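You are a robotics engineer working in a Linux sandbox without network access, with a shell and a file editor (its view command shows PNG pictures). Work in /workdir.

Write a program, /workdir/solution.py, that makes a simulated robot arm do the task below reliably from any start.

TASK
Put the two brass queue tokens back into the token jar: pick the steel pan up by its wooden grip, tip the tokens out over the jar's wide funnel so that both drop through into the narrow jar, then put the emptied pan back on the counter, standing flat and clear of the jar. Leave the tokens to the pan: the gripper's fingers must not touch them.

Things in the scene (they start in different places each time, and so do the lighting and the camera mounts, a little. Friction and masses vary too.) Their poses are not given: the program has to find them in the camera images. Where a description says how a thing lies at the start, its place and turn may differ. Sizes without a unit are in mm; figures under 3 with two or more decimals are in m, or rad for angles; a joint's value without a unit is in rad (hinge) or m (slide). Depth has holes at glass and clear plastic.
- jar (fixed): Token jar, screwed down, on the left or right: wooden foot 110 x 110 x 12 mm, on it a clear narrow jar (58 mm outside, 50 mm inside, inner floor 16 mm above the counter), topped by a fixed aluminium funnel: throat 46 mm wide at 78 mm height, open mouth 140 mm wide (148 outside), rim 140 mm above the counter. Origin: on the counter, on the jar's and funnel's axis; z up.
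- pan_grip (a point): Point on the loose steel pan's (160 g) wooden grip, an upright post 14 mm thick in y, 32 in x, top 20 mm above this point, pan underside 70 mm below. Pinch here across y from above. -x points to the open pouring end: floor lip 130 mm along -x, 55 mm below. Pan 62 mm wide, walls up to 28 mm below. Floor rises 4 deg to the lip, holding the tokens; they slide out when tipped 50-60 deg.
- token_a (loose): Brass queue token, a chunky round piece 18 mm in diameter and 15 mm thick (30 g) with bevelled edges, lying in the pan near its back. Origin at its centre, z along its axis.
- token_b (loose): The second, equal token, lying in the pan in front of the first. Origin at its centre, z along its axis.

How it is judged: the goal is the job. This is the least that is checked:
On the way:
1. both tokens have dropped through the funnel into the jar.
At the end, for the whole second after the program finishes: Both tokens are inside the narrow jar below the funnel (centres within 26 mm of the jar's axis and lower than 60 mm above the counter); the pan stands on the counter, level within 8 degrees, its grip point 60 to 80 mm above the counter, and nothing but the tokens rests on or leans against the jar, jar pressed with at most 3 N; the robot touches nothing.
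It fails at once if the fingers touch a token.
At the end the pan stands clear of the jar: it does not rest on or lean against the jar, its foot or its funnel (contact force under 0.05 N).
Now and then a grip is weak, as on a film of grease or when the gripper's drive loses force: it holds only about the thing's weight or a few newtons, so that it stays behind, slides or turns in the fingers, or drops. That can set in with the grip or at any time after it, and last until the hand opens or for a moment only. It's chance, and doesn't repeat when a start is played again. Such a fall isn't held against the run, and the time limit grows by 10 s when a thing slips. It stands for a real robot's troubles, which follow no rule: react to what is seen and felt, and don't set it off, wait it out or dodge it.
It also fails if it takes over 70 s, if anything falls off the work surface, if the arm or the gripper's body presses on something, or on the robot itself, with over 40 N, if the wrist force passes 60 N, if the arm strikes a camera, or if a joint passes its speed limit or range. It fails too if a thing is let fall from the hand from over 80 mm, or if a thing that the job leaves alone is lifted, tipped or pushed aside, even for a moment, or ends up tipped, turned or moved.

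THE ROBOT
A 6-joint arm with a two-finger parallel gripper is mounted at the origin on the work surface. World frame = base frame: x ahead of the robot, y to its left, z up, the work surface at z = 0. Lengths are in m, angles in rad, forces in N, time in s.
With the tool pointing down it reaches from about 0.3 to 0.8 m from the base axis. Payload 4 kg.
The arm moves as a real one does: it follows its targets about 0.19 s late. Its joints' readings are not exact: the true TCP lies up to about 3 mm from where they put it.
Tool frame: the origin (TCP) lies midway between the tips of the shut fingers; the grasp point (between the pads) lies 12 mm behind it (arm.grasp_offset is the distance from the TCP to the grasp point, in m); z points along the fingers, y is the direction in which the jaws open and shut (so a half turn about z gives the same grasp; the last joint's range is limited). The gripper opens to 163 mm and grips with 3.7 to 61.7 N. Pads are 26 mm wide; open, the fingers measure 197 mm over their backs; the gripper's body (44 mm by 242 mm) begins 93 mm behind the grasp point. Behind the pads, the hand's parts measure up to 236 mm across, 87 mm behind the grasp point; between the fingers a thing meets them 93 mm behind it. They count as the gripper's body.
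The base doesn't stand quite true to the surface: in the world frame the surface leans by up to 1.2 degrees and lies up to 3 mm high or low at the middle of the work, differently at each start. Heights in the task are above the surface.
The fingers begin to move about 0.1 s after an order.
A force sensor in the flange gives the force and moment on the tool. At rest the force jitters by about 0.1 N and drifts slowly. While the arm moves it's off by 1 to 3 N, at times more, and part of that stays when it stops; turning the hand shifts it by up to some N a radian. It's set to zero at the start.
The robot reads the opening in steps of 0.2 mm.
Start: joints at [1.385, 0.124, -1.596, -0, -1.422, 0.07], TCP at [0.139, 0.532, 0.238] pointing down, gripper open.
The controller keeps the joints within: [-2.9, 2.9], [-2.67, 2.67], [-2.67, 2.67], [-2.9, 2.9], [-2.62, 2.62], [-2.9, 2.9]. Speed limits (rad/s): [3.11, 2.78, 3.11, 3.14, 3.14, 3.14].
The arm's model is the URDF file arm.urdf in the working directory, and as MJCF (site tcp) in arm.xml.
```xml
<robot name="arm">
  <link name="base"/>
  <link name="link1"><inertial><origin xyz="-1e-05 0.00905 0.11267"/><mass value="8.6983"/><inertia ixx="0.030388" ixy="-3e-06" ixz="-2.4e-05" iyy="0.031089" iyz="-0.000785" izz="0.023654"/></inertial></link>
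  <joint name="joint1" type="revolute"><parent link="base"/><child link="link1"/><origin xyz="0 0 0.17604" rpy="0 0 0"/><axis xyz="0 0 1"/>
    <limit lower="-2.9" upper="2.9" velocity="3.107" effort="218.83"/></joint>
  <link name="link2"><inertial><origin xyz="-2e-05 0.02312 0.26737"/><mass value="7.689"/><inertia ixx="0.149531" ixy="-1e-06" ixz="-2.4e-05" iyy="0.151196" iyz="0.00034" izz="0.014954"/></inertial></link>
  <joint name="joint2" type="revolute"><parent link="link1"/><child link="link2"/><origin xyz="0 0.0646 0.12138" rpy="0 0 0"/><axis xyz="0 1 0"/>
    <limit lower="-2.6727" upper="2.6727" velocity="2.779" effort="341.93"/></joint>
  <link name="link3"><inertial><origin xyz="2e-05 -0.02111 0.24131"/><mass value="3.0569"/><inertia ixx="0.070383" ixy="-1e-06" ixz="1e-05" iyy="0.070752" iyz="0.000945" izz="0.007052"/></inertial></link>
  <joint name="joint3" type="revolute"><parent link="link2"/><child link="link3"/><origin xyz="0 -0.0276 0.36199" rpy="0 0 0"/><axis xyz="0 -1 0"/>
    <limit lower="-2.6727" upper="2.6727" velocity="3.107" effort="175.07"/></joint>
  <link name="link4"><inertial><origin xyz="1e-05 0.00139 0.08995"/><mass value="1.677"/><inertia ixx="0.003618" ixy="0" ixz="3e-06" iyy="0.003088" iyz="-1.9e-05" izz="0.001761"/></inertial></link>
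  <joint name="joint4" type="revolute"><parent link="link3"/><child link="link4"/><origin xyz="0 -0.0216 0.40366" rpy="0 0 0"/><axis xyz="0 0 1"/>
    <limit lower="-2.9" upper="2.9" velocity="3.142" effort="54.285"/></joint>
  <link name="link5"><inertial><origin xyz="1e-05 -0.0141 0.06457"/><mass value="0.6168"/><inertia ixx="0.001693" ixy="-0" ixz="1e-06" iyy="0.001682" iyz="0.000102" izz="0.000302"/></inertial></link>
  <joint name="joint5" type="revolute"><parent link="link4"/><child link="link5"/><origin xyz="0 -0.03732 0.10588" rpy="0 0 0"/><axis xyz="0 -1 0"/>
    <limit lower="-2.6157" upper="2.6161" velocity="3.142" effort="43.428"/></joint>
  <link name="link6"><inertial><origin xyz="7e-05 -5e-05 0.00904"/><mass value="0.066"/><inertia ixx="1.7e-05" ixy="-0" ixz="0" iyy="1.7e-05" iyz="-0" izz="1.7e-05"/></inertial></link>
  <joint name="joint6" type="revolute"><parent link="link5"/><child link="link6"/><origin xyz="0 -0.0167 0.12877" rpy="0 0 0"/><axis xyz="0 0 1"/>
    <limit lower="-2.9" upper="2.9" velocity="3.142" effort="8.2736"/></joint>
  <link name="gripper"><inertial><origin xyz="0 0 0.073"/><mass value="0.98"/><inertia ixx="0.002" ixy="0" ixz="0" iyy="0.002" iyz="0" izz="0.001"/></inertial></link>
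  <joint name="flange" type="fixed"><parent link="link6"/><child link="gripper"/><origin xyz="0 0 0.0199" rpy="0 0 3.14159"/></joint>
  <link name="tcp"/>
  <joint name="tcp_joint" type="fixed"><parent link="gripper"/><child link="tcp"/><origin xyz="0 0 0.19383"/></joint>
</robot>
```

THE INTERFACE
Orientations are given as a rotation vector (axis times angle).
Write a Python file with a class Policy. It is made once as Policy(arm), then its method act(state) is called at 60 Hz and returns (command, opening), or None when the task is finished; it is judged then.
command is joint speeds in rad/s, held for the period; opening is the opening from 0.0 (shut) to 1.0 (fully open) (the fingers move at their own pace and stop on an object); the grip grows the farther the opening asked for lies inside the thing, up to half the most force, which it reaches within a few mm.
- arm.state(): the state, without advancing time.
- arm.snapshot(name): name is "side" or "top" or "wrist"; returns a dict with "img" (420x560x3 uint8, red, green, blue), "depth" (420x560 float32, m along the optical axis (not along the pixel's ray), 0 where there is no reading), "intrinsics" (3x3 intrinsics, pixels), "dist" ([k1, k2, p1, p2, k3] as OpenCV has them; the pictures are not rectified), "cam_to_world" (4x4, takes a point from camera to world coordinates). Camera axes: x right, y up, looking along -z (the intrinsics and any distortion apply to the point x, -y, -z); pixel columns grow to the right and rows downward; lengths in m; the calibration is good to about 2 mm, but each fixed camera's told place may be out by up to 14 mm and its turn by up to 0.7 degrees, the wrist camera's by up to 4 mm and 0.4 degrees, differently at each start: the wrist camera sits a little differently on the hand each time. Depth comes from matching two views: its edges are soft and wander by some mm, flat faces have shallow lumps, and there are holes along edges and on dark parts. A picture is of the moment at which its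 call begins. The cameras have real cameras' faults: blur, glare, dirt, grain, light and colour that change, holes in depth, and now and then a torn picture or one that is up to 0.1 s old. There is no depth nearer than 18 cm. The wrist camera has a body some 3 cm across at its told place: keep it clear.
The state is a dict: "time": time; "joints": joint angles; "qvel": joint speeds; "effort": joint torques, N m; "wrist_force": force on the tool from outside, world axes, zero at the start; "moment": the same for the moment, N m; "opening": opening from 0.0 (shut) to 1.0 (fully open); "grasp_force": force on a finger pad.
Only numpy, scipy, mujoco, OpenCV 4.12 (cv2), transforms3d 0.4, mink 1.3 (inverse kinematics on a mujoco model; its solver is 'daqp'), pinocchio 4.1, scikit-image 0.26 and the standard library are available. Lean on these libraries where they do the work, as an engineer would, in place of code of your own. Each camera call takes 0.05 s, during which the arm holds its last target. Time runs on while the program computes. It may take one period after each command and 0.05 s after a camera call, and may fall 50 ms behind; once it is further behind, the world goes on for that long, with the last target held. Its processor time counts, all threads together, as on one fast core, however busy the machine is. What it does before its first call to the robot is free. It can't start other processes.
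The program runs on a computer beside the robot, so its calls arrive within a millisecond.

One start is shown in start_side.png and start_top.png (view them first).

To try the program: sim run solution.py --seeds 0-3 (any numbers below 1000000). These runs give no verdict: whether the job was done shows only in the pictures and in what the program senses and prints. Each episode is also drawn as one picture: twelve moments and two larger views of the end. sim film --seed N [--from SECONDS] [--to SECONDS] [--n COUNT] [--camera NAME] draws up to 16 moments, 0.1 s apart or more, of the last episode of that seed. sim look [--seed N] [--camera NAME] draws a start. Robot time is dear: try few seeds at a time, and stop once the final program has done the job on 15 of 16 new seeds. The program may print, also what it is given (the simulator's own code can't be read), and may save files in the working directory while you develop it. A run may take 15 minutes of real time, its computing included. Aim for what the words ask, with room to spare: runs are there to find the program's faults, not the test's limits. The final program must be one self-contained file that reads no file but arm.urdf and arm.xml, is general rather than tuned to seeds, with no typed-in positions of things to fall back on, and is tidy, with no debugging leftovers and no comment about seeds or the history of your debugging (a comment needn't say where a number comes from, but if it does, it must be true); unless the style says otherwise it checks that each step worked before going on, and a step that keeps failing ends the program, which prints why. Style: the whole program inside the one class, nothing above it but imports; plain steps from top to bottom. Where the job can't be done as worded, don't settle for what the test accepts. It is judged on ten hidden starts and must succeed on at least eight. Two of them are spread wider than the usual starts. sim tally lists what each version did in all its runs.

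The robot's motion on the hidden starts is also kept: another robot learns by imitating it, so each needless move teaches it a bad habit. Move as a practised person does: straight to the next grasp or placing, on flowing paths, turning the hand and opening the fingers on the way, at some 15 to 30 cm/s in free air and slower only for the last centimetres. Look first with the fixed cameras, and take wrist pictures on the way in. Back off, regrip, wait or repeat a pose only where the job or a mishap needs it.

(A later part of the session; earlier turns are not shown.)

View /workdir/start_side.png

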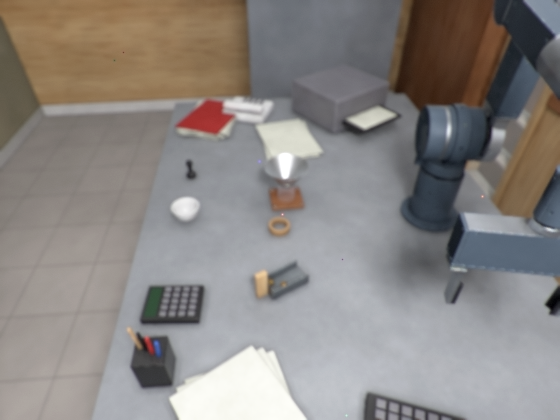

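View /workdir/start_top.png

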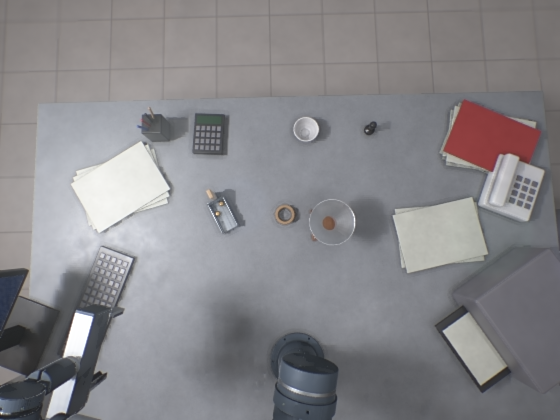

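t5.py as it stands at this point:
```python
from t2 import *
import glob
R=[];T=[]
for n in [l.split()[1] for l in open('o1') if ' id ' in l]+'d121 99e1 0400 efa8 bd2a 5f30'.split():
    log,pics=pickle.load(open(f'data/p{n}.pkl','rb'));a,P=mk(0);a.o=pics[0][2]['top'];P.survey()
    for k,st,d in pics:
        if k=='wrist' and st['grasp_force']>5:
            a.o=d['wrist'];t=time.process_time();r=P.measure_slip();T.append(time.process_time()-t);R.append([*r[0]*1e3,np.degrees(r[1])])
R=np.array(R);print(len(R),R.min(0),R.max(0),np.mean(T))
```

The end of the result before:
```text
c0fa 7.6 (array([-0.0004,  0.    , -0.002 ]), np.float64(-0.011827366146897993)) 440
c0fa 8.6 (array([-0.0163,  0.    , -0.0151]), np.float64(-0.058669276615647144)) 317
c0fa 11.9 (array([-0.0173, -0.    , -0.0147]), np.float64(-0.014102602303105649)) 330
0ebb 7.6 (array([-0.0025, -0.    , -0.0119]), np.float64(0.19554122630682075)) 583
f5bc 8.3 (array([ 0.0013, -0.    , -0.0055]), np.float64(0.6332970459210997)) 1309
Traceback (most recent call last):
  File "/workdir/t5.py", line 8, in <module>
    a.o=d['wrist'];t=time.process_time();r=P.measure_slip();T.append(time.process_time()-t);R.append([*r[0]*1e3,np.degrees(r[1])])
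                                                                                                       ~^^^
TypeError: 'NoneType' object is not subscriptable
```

```bash
cd /workdir; sed -i "s/P.survey()$/P.survey();a.o=[p for p in pics if p[0]=='wrist'][0][2]['wrist'];assert P.measure_pan()/; s/R.append(\[\*r.*/R.append([*r[0]*1e3,np.degrees(r[1])]) if r else print(n,st['time'],None)/" t5.py; OMP_NUM_THREADS=1 OPENBLAS_NUM_THREADS=1 python t5.py
```

```text
108 [-1.7727 -0.     -3.7108 -2.0723] [ 0.9406 -0.      0.4868  4.3255] 0.03774112455555558
```

```bash
cd /workdir; cat > sweep.py <<'E'
import numpy as np,pickle,solution,copy,sys
d=pickle.load(open('data/seed0.pkl','rb'))
class A:
    grasp_offset=.0115
    def state(s): return d['state']
    def snapshot(s,k): return d[k][0]
class M(solution.Policy):
    def pan_pattern(s,y): pass
    def survey(s): s.pan=s.home=s.P;s.jar=s.J;s.plane=np.zeros(3);return True
    def measure_pan(s): s.tokens_in_pan=not s.tipped;return True
    def look(s,c): return None,None
    def level(s,p): return None,None
    def fit_pan(s,*a): return s.P
    def measure_slip(s): return np.zeros(3),0.
    def check_jar(s): pass
rng=np.random.default_rng(int(sys.argv[1]));B=M.PAN_BOXES
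g=np.array([[x,y,z] for x in np.linspace(-.13,.016,16) for y in np.linspace(-.031,.031,5) for z in(-.07,)])
for it in range(45):
    while 1:
        sg=rng.choice([-1,1]);P=np.array([rng.uniform(.38,.74),sg*rng.uniform(.03,.38),rng.uniform(-1.1,1.1)]);J=np.array([rng.uniform(.36,.72),-sg*rng.uniform(.03,.38)])
        w=M.apply(M.frame([*P[:2],.07],P[2]),g)
        if np.linalg.norm(w[:,:2]-J,axis=1).min()>.11 and np.hypot(*P[:2])<.8 and np.hypot(*J)<.78: break
    p=M(A());p.P,p.J=P,J;err=0;vm=0;Q=[];cl=1;sp=[];last=None
    while 1:
        c=p.opening==0
        r=p.act(dict(d['state'],grasp_force=30.*c,opening=14/163 if c else .4,wrist_force=np.zeros(3)))
        if r is None: break
        H=p.hand_frame(p.pose_at(p.clock));T=p.target.get_transform_frame_to_world('tcp','site').as_matrix()
        err=max(err,np.linalg.norm((H@p.tcp_in_hand-T)[:3,3]));vm=max(vm,abs(r[0]).max());Q.append(p.target.q.copy())
        if last is not None: sp.append(np.linalg.norm(T[:3,3]-last)*60)
        last=T[:3,3]
        if c:
            w=p.apply(H,g);rr=np.linalg.norm(w[:,:2]-J,axis=1);cl=min(cl,np.hypot(rr-.072,w[:,2]-.14).min())
    Q=np.array(Q);m=(np.array([2.9,2.67,2.67,2.9,2.62,2.9])-abs(Q).max(0)).min()
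    print('BAD' if err>.003 or cl<.012 or m<.1 or vm>2.2 else 'ok ',P.round(2),J.round(2),'err %.4f vm %.2f margin %.2f clear %.3f v %.2f q3 %.2f T %.1f'%(err,vm,m,cl,max(sp),Q[:,2].max(),p.clock))
E
for i in 1 2 3 4; do OMP_NUM_THREADS=1 OPENBLAS_NUM_THREADS=1 python sweep.py $i > sw$i & done; wait; cat sw? | grep -c ok; cat sw? | grep BAD; head -8 sw1
```

```text
0
BAD [ 0.72 -0.08  0.99] [0.47 0.18] err 0.0001 vm 1.87 margin 0.44 clear 0.010 v 0.32 q3 -1.02 T 14.7
BAD [0.68 0.17 0.11] [ 0.37 -0.29] err 0.0002 vm 1.61 margin 0.56 clear 0.010 v 0.32 q3 -1.15 T 14.5
BAD [ 0.5   0.31 -0.43] [ 0.52 -0.08] err 0.0001 vm 1.94 margin 0.69 clear 0.010 v 0.32 q3 -1.36 T 12.0
BAD [ 0.53  0.1  -0.52] [ 0.63 -0.13] err 0.0001 vm 1.65 margin 0.75 clear 0.010 v 0.32 q3 -0.92 T 12.6
BAD [ 0.44 -0.37  0.04] [0.4  0.25] err 0.0001 vm 1.64 margin 0.35 clear 0.010 v 0.32 q3 -1.53 T 17.0
BAD [ 0.6  -0.35 -1.01] [0.55 0.19] err 0.0001 vm 1.62 margin 0.57 clear 0.010 v 0.32 q3 -1.14 T 15.9
BAD [0.4  0.25 0.78] [ 0.57 -0.12] err 0.0001 vm 1.56 margin 0.66 clear 0.010 v 0.32 q3 -1.16 T 13.0
BAD [ 0.56 -0.21  0.56] [0.41 0.32] err 0.0001 vm 1.64 margin 0.48 clear 0.010 v 0.32 q3 -1.38 T 15.8
BAD [ 0.63  0.31 -0.68] [ 0.65 -0.1 ] err 0.0001 vm 1.74 margin 1.02 clear 0.010 v 0.32 q3 -0.82 T 12.9
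BAD [ 0.69 -0.33  0.83] [0.53 0.13] err 0.0001 vm 1.92 margin 0.53 clear 0.010 v 0.32 q3 -0.85 T 15.4
BAD [ 0.38 -0.26  0.48] [0.66 0.13] err 0.0001 vm 1.53 margin 0.32 clear 0.010 v 0.32 q3 -0.82 T 15.6
BAD [ 0.61 -0.31  1.02] [0.41 0.2 ] err 0.0001 vm 1.82 margin 0.34 clear 0.010 v 0.32 q3 -1.20 T 16.0
BAD [ 0.7  -0.18  0.2 ] [0.37 0.27] err 0.0001 vm 1.66 margin 0.33 clear 0.010 v 0.32 q3 -1.05 T 15.5
BAD [ 0.68 -0.34  0.35] [0.45 0.3 ] err 0.0001 vm 1.63 margin 0.52 clear 0.010 v 0.32 q3 -0.87 T 17.6
BAD [ 0.46  0.32 -0.96] [ 0.66 -0.09] err 0.0001 vm 1.76 margin 0.91 clear 0.010 v 0.32 q3 -0.81 T 13.8
BAD [ 0.49 -0.27 -0.71] [0.5  0.03] err 0.0001 vm 1.64 margin 0.44 clear 0.010 v 0.32 q3 -1.43 T 13.8
BAD [ 0.47 -0.18 -0.87] [0.59 0.16] err 0.0001 vm 1.63 margin 0.51 clear 0.010 v 0.32 q3 -1.06 T 13.9
BAD [ 0.62 -0.18  0.81] [0.59 0.31] err 0.0001 vm 1.58 margin 0.61 clear 0.010 v 0.32 q3 -0.80 T 15.4
BAD [ 0.5   0.22 -0.67] [ 0.72 -0.12] err 0.0001 vm 1.61 margin 0.88 clear 0.010 v 0.32 q3 -0.79 T 13.7
BAD [ 0.41 -0.12  0.58] [0.61 0.08] err 0.0001 vm 1.67 margin 0.39 clear 0.010 v 0.32 q3 -1.05 T 13.7
BAD [ 0.52 -0.18  0.36] [0.52 0.24] err 0.0001 vm 1.62 margin 0.50 clear 0.010 v 0.32 q3 -1.20 T 14.4
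BAD [ 0.64 -0.16 -0.11] [0.49 0.07] err 0.0001 vm 1.73 margin 0.42 clear 0.010 v 0.32 q3 -1.28 T 13.7
BAD [ 0.45  0.13 -0.41] [ 0.47 -0.23] err 0.0001 vm 1.61 margin 0.65 clear 0.010 v 0.32 q3 -1.38 T 12.6
BAD [ 0.66 -0.31  0.57] [0.57 0.35] err 0.0001 vm 1.52 margin 0.59 clear 0.010 v 0.32 q3 -0.79 T 17.4
BAD [ 0.63  0.21 -0.93] [ 0.54 -0.1 ] err 0.0001 vm 1.65 margin 0.73 clear 0.010 v 0.32 q3 -1.24 T 13.5
BAD [ 0.56 -0.3  -0.45] [0.64 0.21] err 0.0001 vm 1.54 margin 0.52 clear 0.010 v 0.32 q3 -0.80 T 15.7
BAD [ 0.43 -0.37 -0.22] [0.47 0.33] err 0.0001 vm 1.62 margin 0.36 clear 0.010 v 0.32 q3 -1.21 T 17.9
BAD [ 0.64  0.1  -0.24] [ 0.44 -0.32] err 0.0001 vm 1.57 margin 0.74 clear 0.010 v 0.32 q3 -1.27 T 13.7
BAD [ 0.52 -0.37  0.28] [0.61 0.21] err 0.0001 vm 1.63 margin 0.43 clear 0.010 v 0.32 q3 -0.88 T 16.9
BAD [ 0.52  0.36 -0.66] [ 0.72 -0.3 ] err 0.0001 vm 1.50 margin 0.65 clear 0.010 v 0.32 q3 -0.34 T 14.9
BAD [ 0.51 -0.25 -0.26] [0.5  0.21] err 0.0001 vm 1.63 margin 0.48 clear 0.010 v 0.32 q3 -1.32 T 14.9
BAD [ 0.56 -0.37 -0.47] [0.63 0.18] err 0.0001 vm 1.63 margin 0.49 clear 0.010 v 0.32 q3 -0.82 T 16.4
BAD [ 0.46 -0.35 -1.06] [0.47 0.38] err 0.0001 vm 1.62 margin 0.43 clear 0.010 v 0.32 q3 -1.07 T 18.1
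BAD [ 0.69 -0.24  0.67] [0.59 0.16] err 0.0001 vm 1.89 margin 0.64 clear 0.010 v 0.32 q3 -1.00 T 14.6
BAD [ 0.65 -0.04 -0.12] [0.49 0.2 ] err 0.0001 vm 1.63 margin 0.50 clear 0.010 v 0.32 q3 -1.28 T 13.3
BAD [ 0.46  0.23 -0.25] [ 0.64 -0.24] err 0.0001 vm 1.41 margin 0.77 clear 0.010 v 0.32 q3 -0.81 T 13.6
BAD [ 0.69 -0.29  0.22] [0.46 0.3 ] err 0.0001 vm 1.63 margin 0.56 clear 0.010 v 0.32 q3 -0.92 T 16.9
BAD [0.41 0.37 0.09] [ 0.64 -0.22] err 0.0001 vm 1.47 margin 0.88 clear 0.010 v 0.32 q3 -0.80 T 14.4
BAD [ 0.6  -0.04 -0.69] [0.6  0.23] err 0.0001 vm 1.63 margin 0.73 clear 0.010 v 0.32 q3 -0.90 T 13.1
BAD [0.72 0.08 0.02] [ 0.41 -0.28] err 0.0001 vm 1.59 margin 0.62 clear 0.010 v 0.32 q3 -1.03 T 13.8
BAD [0.54 0.37 1.  ] [ 0.65 -0.27] err 0.0001 vm 1.37 margin 0.99 clear 0.010 v 0.32 q3 -0.79 T 14.7
BAD [ 0.68  0.36 -1.05] [ 0.4  -0.16] err 0.0002 vm 1.74 margin 0.48 clear 0.010 v 0.32 q3 -0.77 T 14.2
BAD [ 0.65 -0.26  0.23] [0.37 0.18] err 0.0001 vm 1.79 margin 0.25 clear 0.010 v 0.32 q3 -1.18 T 15.2
BAD [ 0.44  0.16 -1.06] [ 0.39 -0.11] err 0.0002 vm 1.81 margin 0.42 clear 0.010 v 0.32 q3 -1.60 T 13.6
BAD [0.53 0.19 0.85] [ 0.47 -0.04] err 0.0002 vm 1.61 margin 0.57 clear 0.010 v 0.32 q3 -1.51 T 12.5
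BAD [ 0.49  0.31 -0.9 ] [ 0.58 -0.28] err 0.0001 vm 1.56 margin 0.98 clear 0.010 v 0.32 q3 -0.89 T 15.2
BAD [ 0.45 -0.05 -0.5 ] [0.6  0.23] err 0.0001 vm 1.63 margin 0.51 clear 0.010 v 0.32 q3 -0.94 T 13.4
BAD [ 0.54 -0.26 -0.17] [0.59 0.37] err 0.0001 vm 1.40 margin 0.50 clear 0.010 v 0.32 q3 -0.80 T 16.7
BAD [ 0.63 -0.17 -0.69] [0.48 0.21] err 0.0001 vm 1.63 margin 0.49 clear 0.010 v 0.32 q3 -1.33 T 13.7
BAD [0.66 0.14 0.93] [ 0.53 -0.27] err 0.0001 vm 1.56 margin 0.86 clear 0.010 v 0.32 q3 -1.10 T 13.6
BAD [ 0.42  0.07 -0.66] [ 0.68 -0.27] err 0.0001 vm 1.62 margin 0.52 clear 0.010 v 0.32 q3 -0.79 T 13.5
BAD [ 0.61 -0.17  0.04] [0.57 0.33] err 0.0001 vm 1.61 margin 0.62 clear 0.010 v 0.32 q3 -0.81 T 15.3
BAD [0.54 0.34 0.25] [ 0.66 -0.2 ] err 0.0001 vm 1.41 margin 0.98 clear 0.010 v 0.32 q3 -0.80 T 13.9
BAD [ 0.5  -0.21 -0.62] [0.4  0.04] err 0.0001 vm 1.69 margin 0.22 clear 0.010 v 0.32 q3 -1.60 T 13.5
BAD [0.63 0.19 0.88] [ 0.66 -0.16] err 0.0001 vm 1.44 margin 0.89 clear 0.010 v 0.32 q3 -0.81 T 12.8
BAD [ 0.59  0.3  -0.2 ] [ 0.43 -0.09] err 0.0002 vm 1.99 margin 0.49 clear 0.010 v 0.32 q3 -1.30 T 12.2
BAD [ 0.45  0.24 -0.85] [ 0.37 -0.32] err 0.0002 vm 1.59 margin 0.60 clear 0.010 v 0.32 q3 -1.48 T 14.8
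BAD [ 0.54 -0.2   0.26] [0.54 0.36] err 0.0001 vm 1.63 margin 0.52 clear 0.010 v 0.32 q3 -0.87 T 16.1
BAD [ 0.65 -0.23  0.26] [0.54 0.37] err 0.0001 vm 1.63 margin 0.62 clear 0.010 v 0.32 q3 -0.82 T 16.7
BAD [ 0.63  0.22 -1.01] [ 0.47 -0.35] err 0.0001 vm 1.56 margin 0.83 clear 0.010 v 0.32 q3 -1.14 T 14.9
BAD [ 0.66 -0.03 -0.45] [0.36 0.32] err 0.0001 vm 1.64 margin 0.39 clear 0.010 v 0.32 q3 -1.29 T 13.9
BAD [ 0.4   0.37 -0.12] [ 0.47 -0.05] err 0.0002 vm 1.70 margin 0.57 clear 0.010 v 0.32 q3 -1.52 T 12.2
BAD [ 0.52 -0.16  0.05] [0.36 0.08] err 0.0001 vm 1.96 margin 0.17 clear 0.010 v 0.32 q3 -1.60 T 13.5
BAD [0.54 0.14 0.25] [ 0.46 -0.35] err 0.0001 vm 1.56 margin 0.75 clear 0.010 v 0.32 q3 -1.17 T 14.1
BAD [ 0.73 -0.05 -0.64] [0.56 0.3 ] err 0.0001 vm 1.63 margin 0.77 clear 0.010 v 0.32 q3 -0.91 T 13.5
BAD [0.45 0.19 0.37] [ 0.69 -0.33] err 0.0001 vm 1.26 margin 0.66 clear 0.010 v 0.32 q3 -0.45 T 14.1
BAD [ 0.6  -0.16 -0.12] [0.65 0.32] err 0.0001 vm 1.28 margin 0.62 clear 0.010 v 0.32 q3 -0.80 T 14.6
BAD [ 0.58 -0.31 -0.21] [0.71 0.24] err 0.0001 vm 1.20 margin 0.52 clear 0.010 v 0.32 q3 -0.78 T 15.6
BAD [ 0.4  -0.34  0.13] [0.62 0.1 ] err 0.0001 vm 1.63 margin 0.32 clear 0.010 v 0.32 q3 -0.99 T 15.8
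BAD [ 0.58  0.13 -0.87] [ 0.36 -0.35] err 0.0001 vm 1.58 margin 0.63 clear 0.010 v 0.32 q3 -1.44 T 14.2
BAD [ 0.45  0.12 -0.08] [ 0.65 -0.07] err 0.0001 vm 1.55 margin 0.62 clear 0.010 v 0.32 q3 -0.84 T 12.6
BAD [ 0.41 -0.19  0.19] [0.59 0.27] err 0.0001 vm 1.63 margin 0.37 clear 0.010 v 0.32 q3 -0.89 T 15.6
BAD [ 0.7   0.11 -0.76] [ 0.5  -0.23] err 0.0001 vm 1.92 margin 0.74 clear 0.010 v 0.32 q3 -1.10 T 13.1
BAD [ 0.64 -0.29  1.04] [0.46 0.12] err 0.0001 vm 1.91 margin 0.37 clear 0.010 v 0.32 q3 -1.15 T 15.6
BAD [0.53 0.13 0.33] [ 0.7  -0.08] err 0.0001 vm 1.37 margin 0.74 clear 0.010 v 0.32 q3 -0.81 T 12.5
BAD [ 0.62 -0.2   0.91] [0.63 0.34] err 0.0001 vm 1.66 margin 0.61 clear 0.010 v 0.32 q3 -0.80 T 15.6
BAD [ 0.42  0.1  -0.96] [ 0.66 -0.37] err 0.0001 vm 1.71 margin 0.54 clear 0.010 v 0.32 q3 -0.57 T 14.2
BAD [0.66 0.28 0.9 ] [ 0.46 -0.28] err 0.0001 vm 1.57 margin 0.71 clear 0.010 v 0.32 q3 -1.04 T 14.9
BAD [ 0.47 -0.06  0.54] [0.38 0.27] err 0.0001 vm 1.93 margin 0.35 clear 0.010 v 0.32 q3 -1.57 T 13.2
BAD [ 0.56  0.34 -0.56] [ 0.53 -0.15] err 0.0001 vm 1.57 margin 0.75 clear 0.010 v 0.32 q3 -1.27 T 13.3
BAD [ 0.45 -0.2  -0.7 ] [0.65 0.25] err 0.0001 vm 1.41 margin 0.45 clear 0.010 v 0.32 q3 -0.81 T 14.9
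BAD [0.73 0.15 0.38] [ 0.62 -0.12] err 0.0001 vm 1.56 margin 0.94 clear 0.010 v 0.32 q3 -0.87 T 13.1
BAD [ 0.38 -0.34  1.  ] [0.42 0.08] err 0.0001 vm 1.96 margin 0.28 clear 0.010 v 0.32 q3 -1.60 T 15.5
BAD [0.6  0.38 1.02] [ 0.72 -0.12] err 0.0001 vm 1.30 margin 0.91 clear 0.010 v 0.32 q3 -0.79 T 13.2
BAD [ 0.6  -0.18 -0.59] [0.38 0.09] err 0.0001 vm 1.70 margin 0.21 clear 0.010 v 0.32 q3 -1.44 T 13.6
BAD [ 0.41 -0.08 -1.  ] [0.58 0.2 ] err 0.0001 vm 1.63 margin 0.48 clear 0.010 v 0.32 q3 -1.03 T 13.6
BAD [ 0.47 -0.21 -0.17] [0.6  0.36] err 0.0001 vm 1.40 margin 0.44 clear 0.010 v 0.32 q3 -0.81 T 16.0
BAD [ 0.61 -0.11  0.97] [0.58 0.09] err 0.0001 vm 1.62 margin 0.64 clear 0.010 v 0.32 q3 -1.12 T 14.9
BAD [ 0.47 -0.09 -0.71] [0.47 0.32] err 0.0001 vm 1.62 margin 0.54 clear 0.010 v 0.32 q3 -1.23 T 13.9
BAD [ 0.48 -0.18 -0.51] [0.62 0.05] err 0.0001 vm 1.63 margin 0.49 clear 0.010 v 0.32 q3 -1.00 T 13.4
BAD [0.47 0.31 0.18] [ 0.39 -0.18] err 0.0002 vm 1.64 margin 0.48 clear 0.010 v 0.32 q3 -1.60 T 13.1
BAD [ 0.55 -0.09  0.52] [0.4  0.17] err 0.0001 vm 2.07 margin 0.29 clear 0.010 v 0.32 q3 -1.59 T 13.4
BAD [0.54 0.24 0.52] [ 0.7  -0.13] err 0.0001 vm 1.33 margin 0.85 clear 0.010 v 0.32 q3 -0.80 T 12.6
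BAD [ 0.61  0.27 -0.46] [ 0.36 -0.37] err 0.0001 vm 1.57 margin 0.67 clear 0.010 v 0.32 q3 -1.24 T 15.7
BAD [0.49 0.34 0.19] [ 0.53 -0.3 ] err 0.0001 vm 1.56 margin 0.89 clear 0.010 v 0.32 q3 -1.05 T 14.9
BAD [ 0.39 -0.28 -0.28] [0.39 0.26] err 0.0001 vm 1.64 margin 0.33 clear 0.010 v 0.32 q3 -1.54 T 15.9
BAD [ 0.45  0.25 -0.44] [ 0.63 -0.28] err 0.0001 vm 1.41 margin 0.79 clear 0.010 v 0.32 q3 -0.80 T 14.2
BAD [0.46 0.32 0.35] [ 0.61 -0.32] err 0.0001 vm 1.43 margin 0.86 clear 0.010 v 0.32 q3 -0.80 T 14.9
BAD [ 0.65  0.34 -0.87] [ 0.67 -0.17] err 0.0001 vm 1.75 margin 1.01 clear 0.010 v 0.32 q3 -0.79 T 13.6
BAD [ 0.55 -0.08  0.44] [0.47 0.33] err 0.0001 vm 1.62 margin 0.60 clear 0.010 v 0.32 q3 -1.20 T 14.2
BAD [ 0.58 -0.17  0.25] [0.43 0.09] err 0.0001 vm 2.00 margin 0.30 clear 0.010 v 0.32 q3 -1.47 T 13.7
BAD [ 0.65 -0.29  0.15] [0.69 0.1 ] err 0.0001 vm 1.86 margin 0.59 clear 0.010 v 0.32 q3 -0.80 T 14.3
BAD [ 0.44 -0.37  0.27] [0.58 0.37] err 0.0001 vm 1.44 margin 0.36 clear 0.010 v 0.32 q3 -0.80 T 18.4
BAD [ 0.66  0.31 -0.98] [ 0.49 -0.06] err 0.0001 vm 1.69 margin 0.62 clear 0.010 v 0.32 q3 -1.00 T 13.8
BAD [ 0.46 -0.33 -0.82] [0.47 0.2 ] err 0.0001 vm 1.64 margin 0.42 clear 0.010 v 0.32 q3 -1.42 T 15.8
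BAD [ 0.69 -0.37  0.46] [0.44 0.22] err 0.0001 vm 1.64 margin 0.41 clear 0.010 v 0.32 q3 -0.77 T 17.1
BAD [ 0.4   0.27 -0.29] [ 0.57 -0.26] err 0.0001 vm 1.56 margin 0.68 clear 0.010 v 0.32 q3 -0.96 T 14.4
BAD [0.62 0.21 0.12] [ 0.43 -0.2 ] err 0.0002 vm 1.60 margin 0.57 clear 0.010 v 0.32 q3 -1.32 T 13.1
BAD [0.55 0.22 0.6 ] [ 0.5  -0.04] err 0.0001 vm 1.58 margin 0.63 clear 0.010 v 0.32 q3 -1.42 T 12.4
BAD [ 0.57 -0.1   0.53] [0.5  0.16] err 0.0001 vm 1.97 margin 0.49 clear 0.010 v 0.32 q3 -1.36 T 13.5
BAD [ 0.52 -0.15 -0.33] [0.53 0.06] err 0.0001 vm 1.63 margin 0.51 clear 0.010 v 0.32 q3 -1.33 T 13.4
BAD [0.58 0.35 0.14] [ 0.63 -0.36] err 0.0001 vm 1.31 margin 0.91 clear 0.010 v 0.32 q3 -0.78 T 15.3
BAD [ 0.65 -0.31  0.7 ] [0.45 0.2 ] err 0.0001 vm 1.71 margin 0.41 clear 0.010 v 0.32 q3 -1.06 T 16.0
BAD [0.5  0.12 0.16] [ 0.47 -0.25] err 0.0001 vm 1.57 margin 0.69 clear 0.010 v 0.32 q3 -1.34 T 12.8
BAD [ 0.42 -0.18 -0.24] [0.61 0.06] err 0.0001 vm 1.63 margin 0.39 clear 0.010 v 0.32 q3 -1.04 T 13.8
BAD [ 0.44  0.21 -0.21] [ 0.6  -0.15] err 0.0001 vm 1.56 margin 0.70 clear 0.010 v 0.32 q3 -1.03 T 12.8
BAD [ 0.72 -0.12 -0.78] [0.46 0.15] err 0.0001 vm 1.64 margin 0.39 clear 0.010 v 0.32 q3 -1.05 T 13.7
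BAD [ 0.46 -0.22  0.96] [0.41 0.18] err 0.0001 vm 2.06 margin 0.30 clear 0.010 v 0.32 q3 -1.60 T 14.5
BAD [ 0.7   0.38 -0.78] [ 0.55 -0.34] err 0.0001 vm 1.55 margin 0.96 clear 0.010 v 0.32 q3 -0.62 T 16.2
BAD [ 0.4   0.24 -0.72] [ 0.64 -0.36] err 0.0001 vm 1.38 margin 0.63 clear 0.010 v 0.32 q3 -0.79 T 15.0
BAD [ 0.38 -0.05 -0.19] [0.67 0.11] err 0.0001 vm 1.52 margin 0.39 clear 0.010 v 0.32 q3 -0.82 T 13.8
BAD [ 0.62  0.17 -0.52] [ 0.61 -0.14] err 0.0001 vm 1.77 margin 0.92 clear 0.010 v 0.32 q3 -0.96 T 12.6
BAD [0.66 0.2  0.62] [ 0.55 -0.09] err 0.0001 vm 1.57 margin 0.75 clear 0.010 v 0.32 q3 -1.17 T 12.8
BAD [ 0.54 -0.34  0.14] [0.71 0.03] err 0.0001 vm 1.73 margin 0.47 clear 0.010 v 0.32 q3 -0.81 T 14.6
BAD [ 0.66 -0.27  0.13] [0.6  0.34] err 0.0001 vm 1.44 margin 0.61 clear 0.010 v 0.32 q3 -0.79 T 16.5
BAD [ 0.63 -0.22  0.14] [0.6  0.14] err 0.0001 vm 1.71 margin 0.60 clear 0.010 v 0.32 q3 -1.02 T 14.0
BAD [ 0.6   0.31 -0.04] [ 0.37 -0.22] err 0.0002 vm 1.65 margin 0.47 clear 0.010 v 0.32 q3 -1.25 T 14.0
BAD [0.69 0.25 0.32] [ 0.5  -0.15] err 0.0001 vm 1.57 margin 0.68 clear 0.010 v 0.32 q3 -1.01 T 13.0
BAD [ 0.41 -0.33  0.83] [0.71 0.08] err 0.0001 vm 1.72 margin 0.34 clear 0.010 v 0.32 q3 -0.80 T 16.1
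BAD [ 0.42  0.34 -0.22] [ 0.46 -0.16] err 0.0002 vm 1.60 margin 0.59 clear 0.010 v 0.32 q3 -1.49 T 13.3
BAD [0.44 0.2  0.35] [ 0.62 -0.03] err 0.0001 vm 1.56 margin 0.66 clear 0.010 v 0.32 q3 -1.02 T 12.2
BAD [ 0.67  0.18 -0.14] [ 0.56 -0.13] err 0.0001 vm 1.64 margin 0.81 clear 0.010 v 0.32 q3 -1.12 T 12.7
BAD [ 0.46 -0.22 -0.73] [0.58 0.35] err 0.0001 vm 1.50 margin 0.45 clear 0.010 v 0.32 q3 -0.81 T 16.1
BAD [0.7  0.08 0.27] [ 0.68 -0.1 ] err 0.0001 vm 1.41 margin 0.86 clear 0.010 v 0.32 q3 -0.79 T 13.2
BAD [ 0.64  0.29 -0.11] [ 0.59 -0.26] err 0.0001 vm 1.56 margin 0.99 clear 0.010 v 0.32 q3 -0.87 T 14.3
BAD [ 0.56  0.37 -0.92] [ 0.58 -0.16] err 0.0001 vm 1.56 margin 0.87 clear 0.010 v 0.32 q3 -1.08 T 14.1
BAD [0.67 0.09 0.82] [ 0.56 -0.35] err 0.0001 vm 1.55 margin 0.84 clear 0.010 v 0.32 q3 -0.83 T 14.1
BAD [ 0.53 -0.31  1.07] [0.49 0.37] err 0.0001 vm 1.63 margin 0.49 clear 0.010 v 0.32 q3 -1.02 T 17.8
BAD [ 0.71 -0.09  0.24] [0.61 0.36] err 0.0001 vm 1.47 margin 0.75 clear 0.010 v 0.32 q3 -0.79 T 14.3
BAD [ 0.43 -0.2  -0.01] [0.54 0.37] err 0.0001 vm 1.63 margin 0.39 clear 0.010 v 0.32 q3 -0.85 T 16.4
BAD [0.51 0.11 0.05] [ 0.59 -0.36] err 0.0001 vm 1.40 margin 0.69 clear 0.010 v 0.32 q3 -0.81 T 13.9
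BAD [ 0.48  0.36 -0.02] [ 0.6 -0.2] err 0.0001 vm 1.56 margin 0.96 clear 0.010 v 0.32 q3 -0.94 T 14.0
BAD [0.46 0.27 0.6 ] [ 0.43 -0.19] err 0.0002 vm 1.61 margin 0.56 clear 0.010 v 0.32 q3 -1.54 T 13.0
BAD [ 0.44 -0.11  1.02] [0.68 0.16] err 0.0001 vm 1.50 margin 0.46 clear 0.010 v 0.32 q3 -0.81 T 15.2
BAD [ 0.65 -0.04  0.91] [0.55 0.32] err 0.0001 vm 1.81 margin 0.72 clear 0.010 v 0.32 q3 -0.93 T 13.8
BAD [0.52 0.15 1.04] [ 0.51 -0.2 ] err 0.0001 vm 1.57 margin 0.74 clear 0.010 v 0.32 q3 -1.28 T 12.8
BAD [0.52 0.34 0.92] [ 0.44 -0.06] err 0.0002 vm 1.63 margin 0.51 clear 0.010 v 0.32 q3 -1.44 T 12.0
BAD [ 0.66 -0.25 -0.58] [0.54 0.05] err 0.0001 vm 1.63 margin 0.53 clear 0.010 v 0.32 q3 -1.10 T 14.0
BAD [ 0.57  0.28 -0.91] [ 0.59 -0.16] err 0.0001 vm 1.80 margin 0.90 clear 0.010 v 0.32 q3 -1.03 T 13.2
BAD [0.56 0.15 0.29] [ 0.56 -0.25] err 0.0001 vm 1.56 margin 0.79 clear 0.010 v 0.32 q3 -1.03 T 13.1
BAD [ 0.62 -0.2   0.  ] [0.58 0.36] err 0.0001 vm 1.50 margin 0.61 clear 0.010 v 0.32 q3 -0.80 T 15.8
BAD [0.41 0.08 0.43] [ 0.48 -0.29] err 0.0001 vm 1.57 margin 0.50 clear 0.010 v 0.32 q3 -1.26 T 13.4
BAD [0.56 0.16 0.53] [ 0.43 -0.13] err 0.0002 vm 1.63 margin 0.50 clear 0.010 v 0.32 q3 -1.53 T 12.6
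BAD [ 0.53 -0.35  0.69] [0.66 0.25] err 0.0001 vm 1.38 margin 0.46 clear 0.010 v 0.32 q3 -0.79 T 16.8
BAD [ 0.38 -0.13  0.  ] [0.68 0.16] err 0.0001 vm 1.37 margin 0.35 clear 0.010 v 0.32 q3 -0.82 T 14.4
BAD [ 0.69 -0.15  0.55] [0.57 0.21] err 0.0001 vm 1.91 margin 0.69 clear 0.010 v 0.32 q3 -1.02 T 13.9
BAD [ 0.61  0.2  -0.85] [ 0.68 -0.37] err 0.0001 vm 1.77 margin 0.64 clear 0.010 v 0.32 q3 -0.32 T 14.1
BAD [0.51 0.25 0.6 ] [ 0.38 -0.31] err 0.0002 vm 1.59 margin 0.60 clear 0.010 v 0.32 q3 -1.48 T 14.4
BAD [ 0.41  0.36 -0.57] [ 0.71 -0.11] err 0.0001 vm 1.60 margin 0.87 clear 0.010 v 0.32 q3 -0.79 T 14.0
BAD [ 0.68 -0.38  0.45] [0.66 0.17] err 0.0001 vm 1.47 margin 0.58 clear 0.010 v 0.32 q3 -0.75 T 16.2
BAD [0.65 0.16 0.95] [ 0.64 -0.16] err 0.0001 vm 1.55 margin 0.88 clear 0.010 v 0.32 q3 -0.82 T 12.9
BAD [ 0.4  -0.35  0.42] [0.48 0.26] err 0.0001 vm 1.63 margin 0.32 clear 0.010 v 0.32 q3 -1.31 T 17.2
BAD [0.66 0.25 0.85] [ 0.51 -0.14] err 0.0001 vm 1.57 margin 0.69 clear 0.010 v 0.32 q3 -1.12 T 12.8
BAD [0.48 0.2  0.57] [ 0.67 -0.25] err 0.0001 vm 1.31 margin 0.73 clear 0.010 v 0.32 q3 -0.80 T 13.5
BAD [ 0.66 -0.37  0.35] [0.39 0.25] err 0.0001 vm 1.65 margin 0.35 clear 0.010 v 0.32 q3 -0.87 T 17.5
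BAD [ 0.62  0.38 -0.03] [ 0.7  -0.04] err 0.0001 vm 1.74 margin 1.01 clear 0.010 v 0.32 q3 -0.79 T 12.3
BAD [ 0.73 -0.09  0.75] [0.47 0.17] err 0.0001 vm 2.00 margin 0.42 clear 0.010 v 0.32 q3 -1.01 T 14.2
BAD [0.39 0.29 0.54] [ 0.4  -0.25] err 0.0002 vm 1.61 margin 0.57 clear 0.010 v 0.32 q3 -1.53 T 13.9
BAD [ 0.47 -0.34 -0.8 ] [0.57 0.34] err 0.0001 vm 1.58 margin 0.43 clear 0.010 v 0.32 q3 -0.80 T 17.7
BAD [ 0.62 -0.31  0.46] [0.66 0.11] err 0.0001 vm 1.65 margin 0.55 clear 0.010 v 0.32 q3 -0.80 T 14.9
BAD [0.71 0.21 0.91] [ 0.61 -0.29] err 0.0001 vm 1.47 margin 0.95 clear 0.010 v 0.32 q3 -0.79 T 14.1
BAD [ 0.42 -0.33 -0.46] [0.66 0.11] err 0.0001 vm 1.59 margin 0.35 clear 0.010 v 0.32 q3 -0.81 T 15.8
BAD [0.55 0.08 0.67] [ 0.47 -0.2 ] err 0.0001 vm 1.58 margin 0.64 clear 0.010 v 0.32 q3 -1.43 T 12.8
BAD [ 0.51 -0.34  0.02] [0.7 0.3] err 0.0001 vm 1.19 margin 0.44 clear 0.010 v 0.32 q3 -0.64 T 16.8
BAD [ 0.74  0.28 -0.41] [ 0.55 -0.36] err 0.0001 vm 1.55 margin 0.97 clear 0.010 v 0.32 q3 -0.67 T 15.7
BAD [ 0.47  0.12 -0.54] [ 0.59 -0.1 ] err 0.0001 vm 1.69 margin 0.69 clear 0.010 v 0.32 q3 -1.13 T 12.5
BAD [0.63 0.14 0.74] [ 0.45 -0.35] err 0.0001 vm 1.57 margin 0.80 clear 0.010 v 0.32 q3 -1.19 T 14.6
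BAD [ 0.39 -0.09  0.7 ] [0.42 0.12] err 0.0001 vm 1.97 margin 0.30 clear 0.010 v 0.32 q3 -1.60 T 13.5
BAD [ 0.74 -0.18  0.31] [0.56 0.19] err 0.0001 vm 1.84 margin 0.64 clear 0.010 v 0.32 q3 -0.88 T 14.1
BAD [ 0.39 -0.16 -0.11] [0.61 0.28] err 0.0001 vm 1.55 margin 0.36 clear 0.010 v 0.32 q3 -0.81 T 15.4
BAD [ 0.72 -0.08  0.99] [0.47 0.18] err 0.0001 vm 1.87 margin 0.44 clear 0.010 v 0.32 q3 -1.02 T 14.7
BAD [0.68 0.17 0.11] [ 0.37 -0.29] err 0.0002 vm 1.61 margin 0.56 clear 0.010 v 0.32 q3 -1.15 T 14.5
BAD [ 0.5   0.31 -0.43] [ 0.52 -0.08] err 0.0001 vm 1.94 margin 0.69 clear 0.010 v 0.32 q3 -1.36 T 12.0
BAD [ 0.53  0.1  -0.52] [ 0.63 -0.13] err 0.0001 vm 1.65 margin 0.75 clear 0.010 v 0.32 q3 -0.92 T 12.6
BAD [ 0.44 -0.37  0.04] [0.4  0.25] err 0.0001 vm 1.64 margin 0.35 clear 0.010 v 0.32 q3 -1.53 T 17.0
BAD [ 0.6  -0.35 -1.01] [0.55 0.19] err 0.0001 vm 1.62 margin 0.57 clear 0.010 v 0.32 q3 -1.14 T 15.9
BAD [0.4  0.25 0.78] [ 0.57 -0.12] err 0.0001 vm 1.56 margin 0.66 clear 0.010 v 0.32 q3 -1.16 T 13.0
BAD [ 0.56 -0.21  0.56] [0.41 0.32] err 0.0001 vm 1.64 margin 0.48 clear 0.010 v 0.32 q3 -1.38 T 15.8
```

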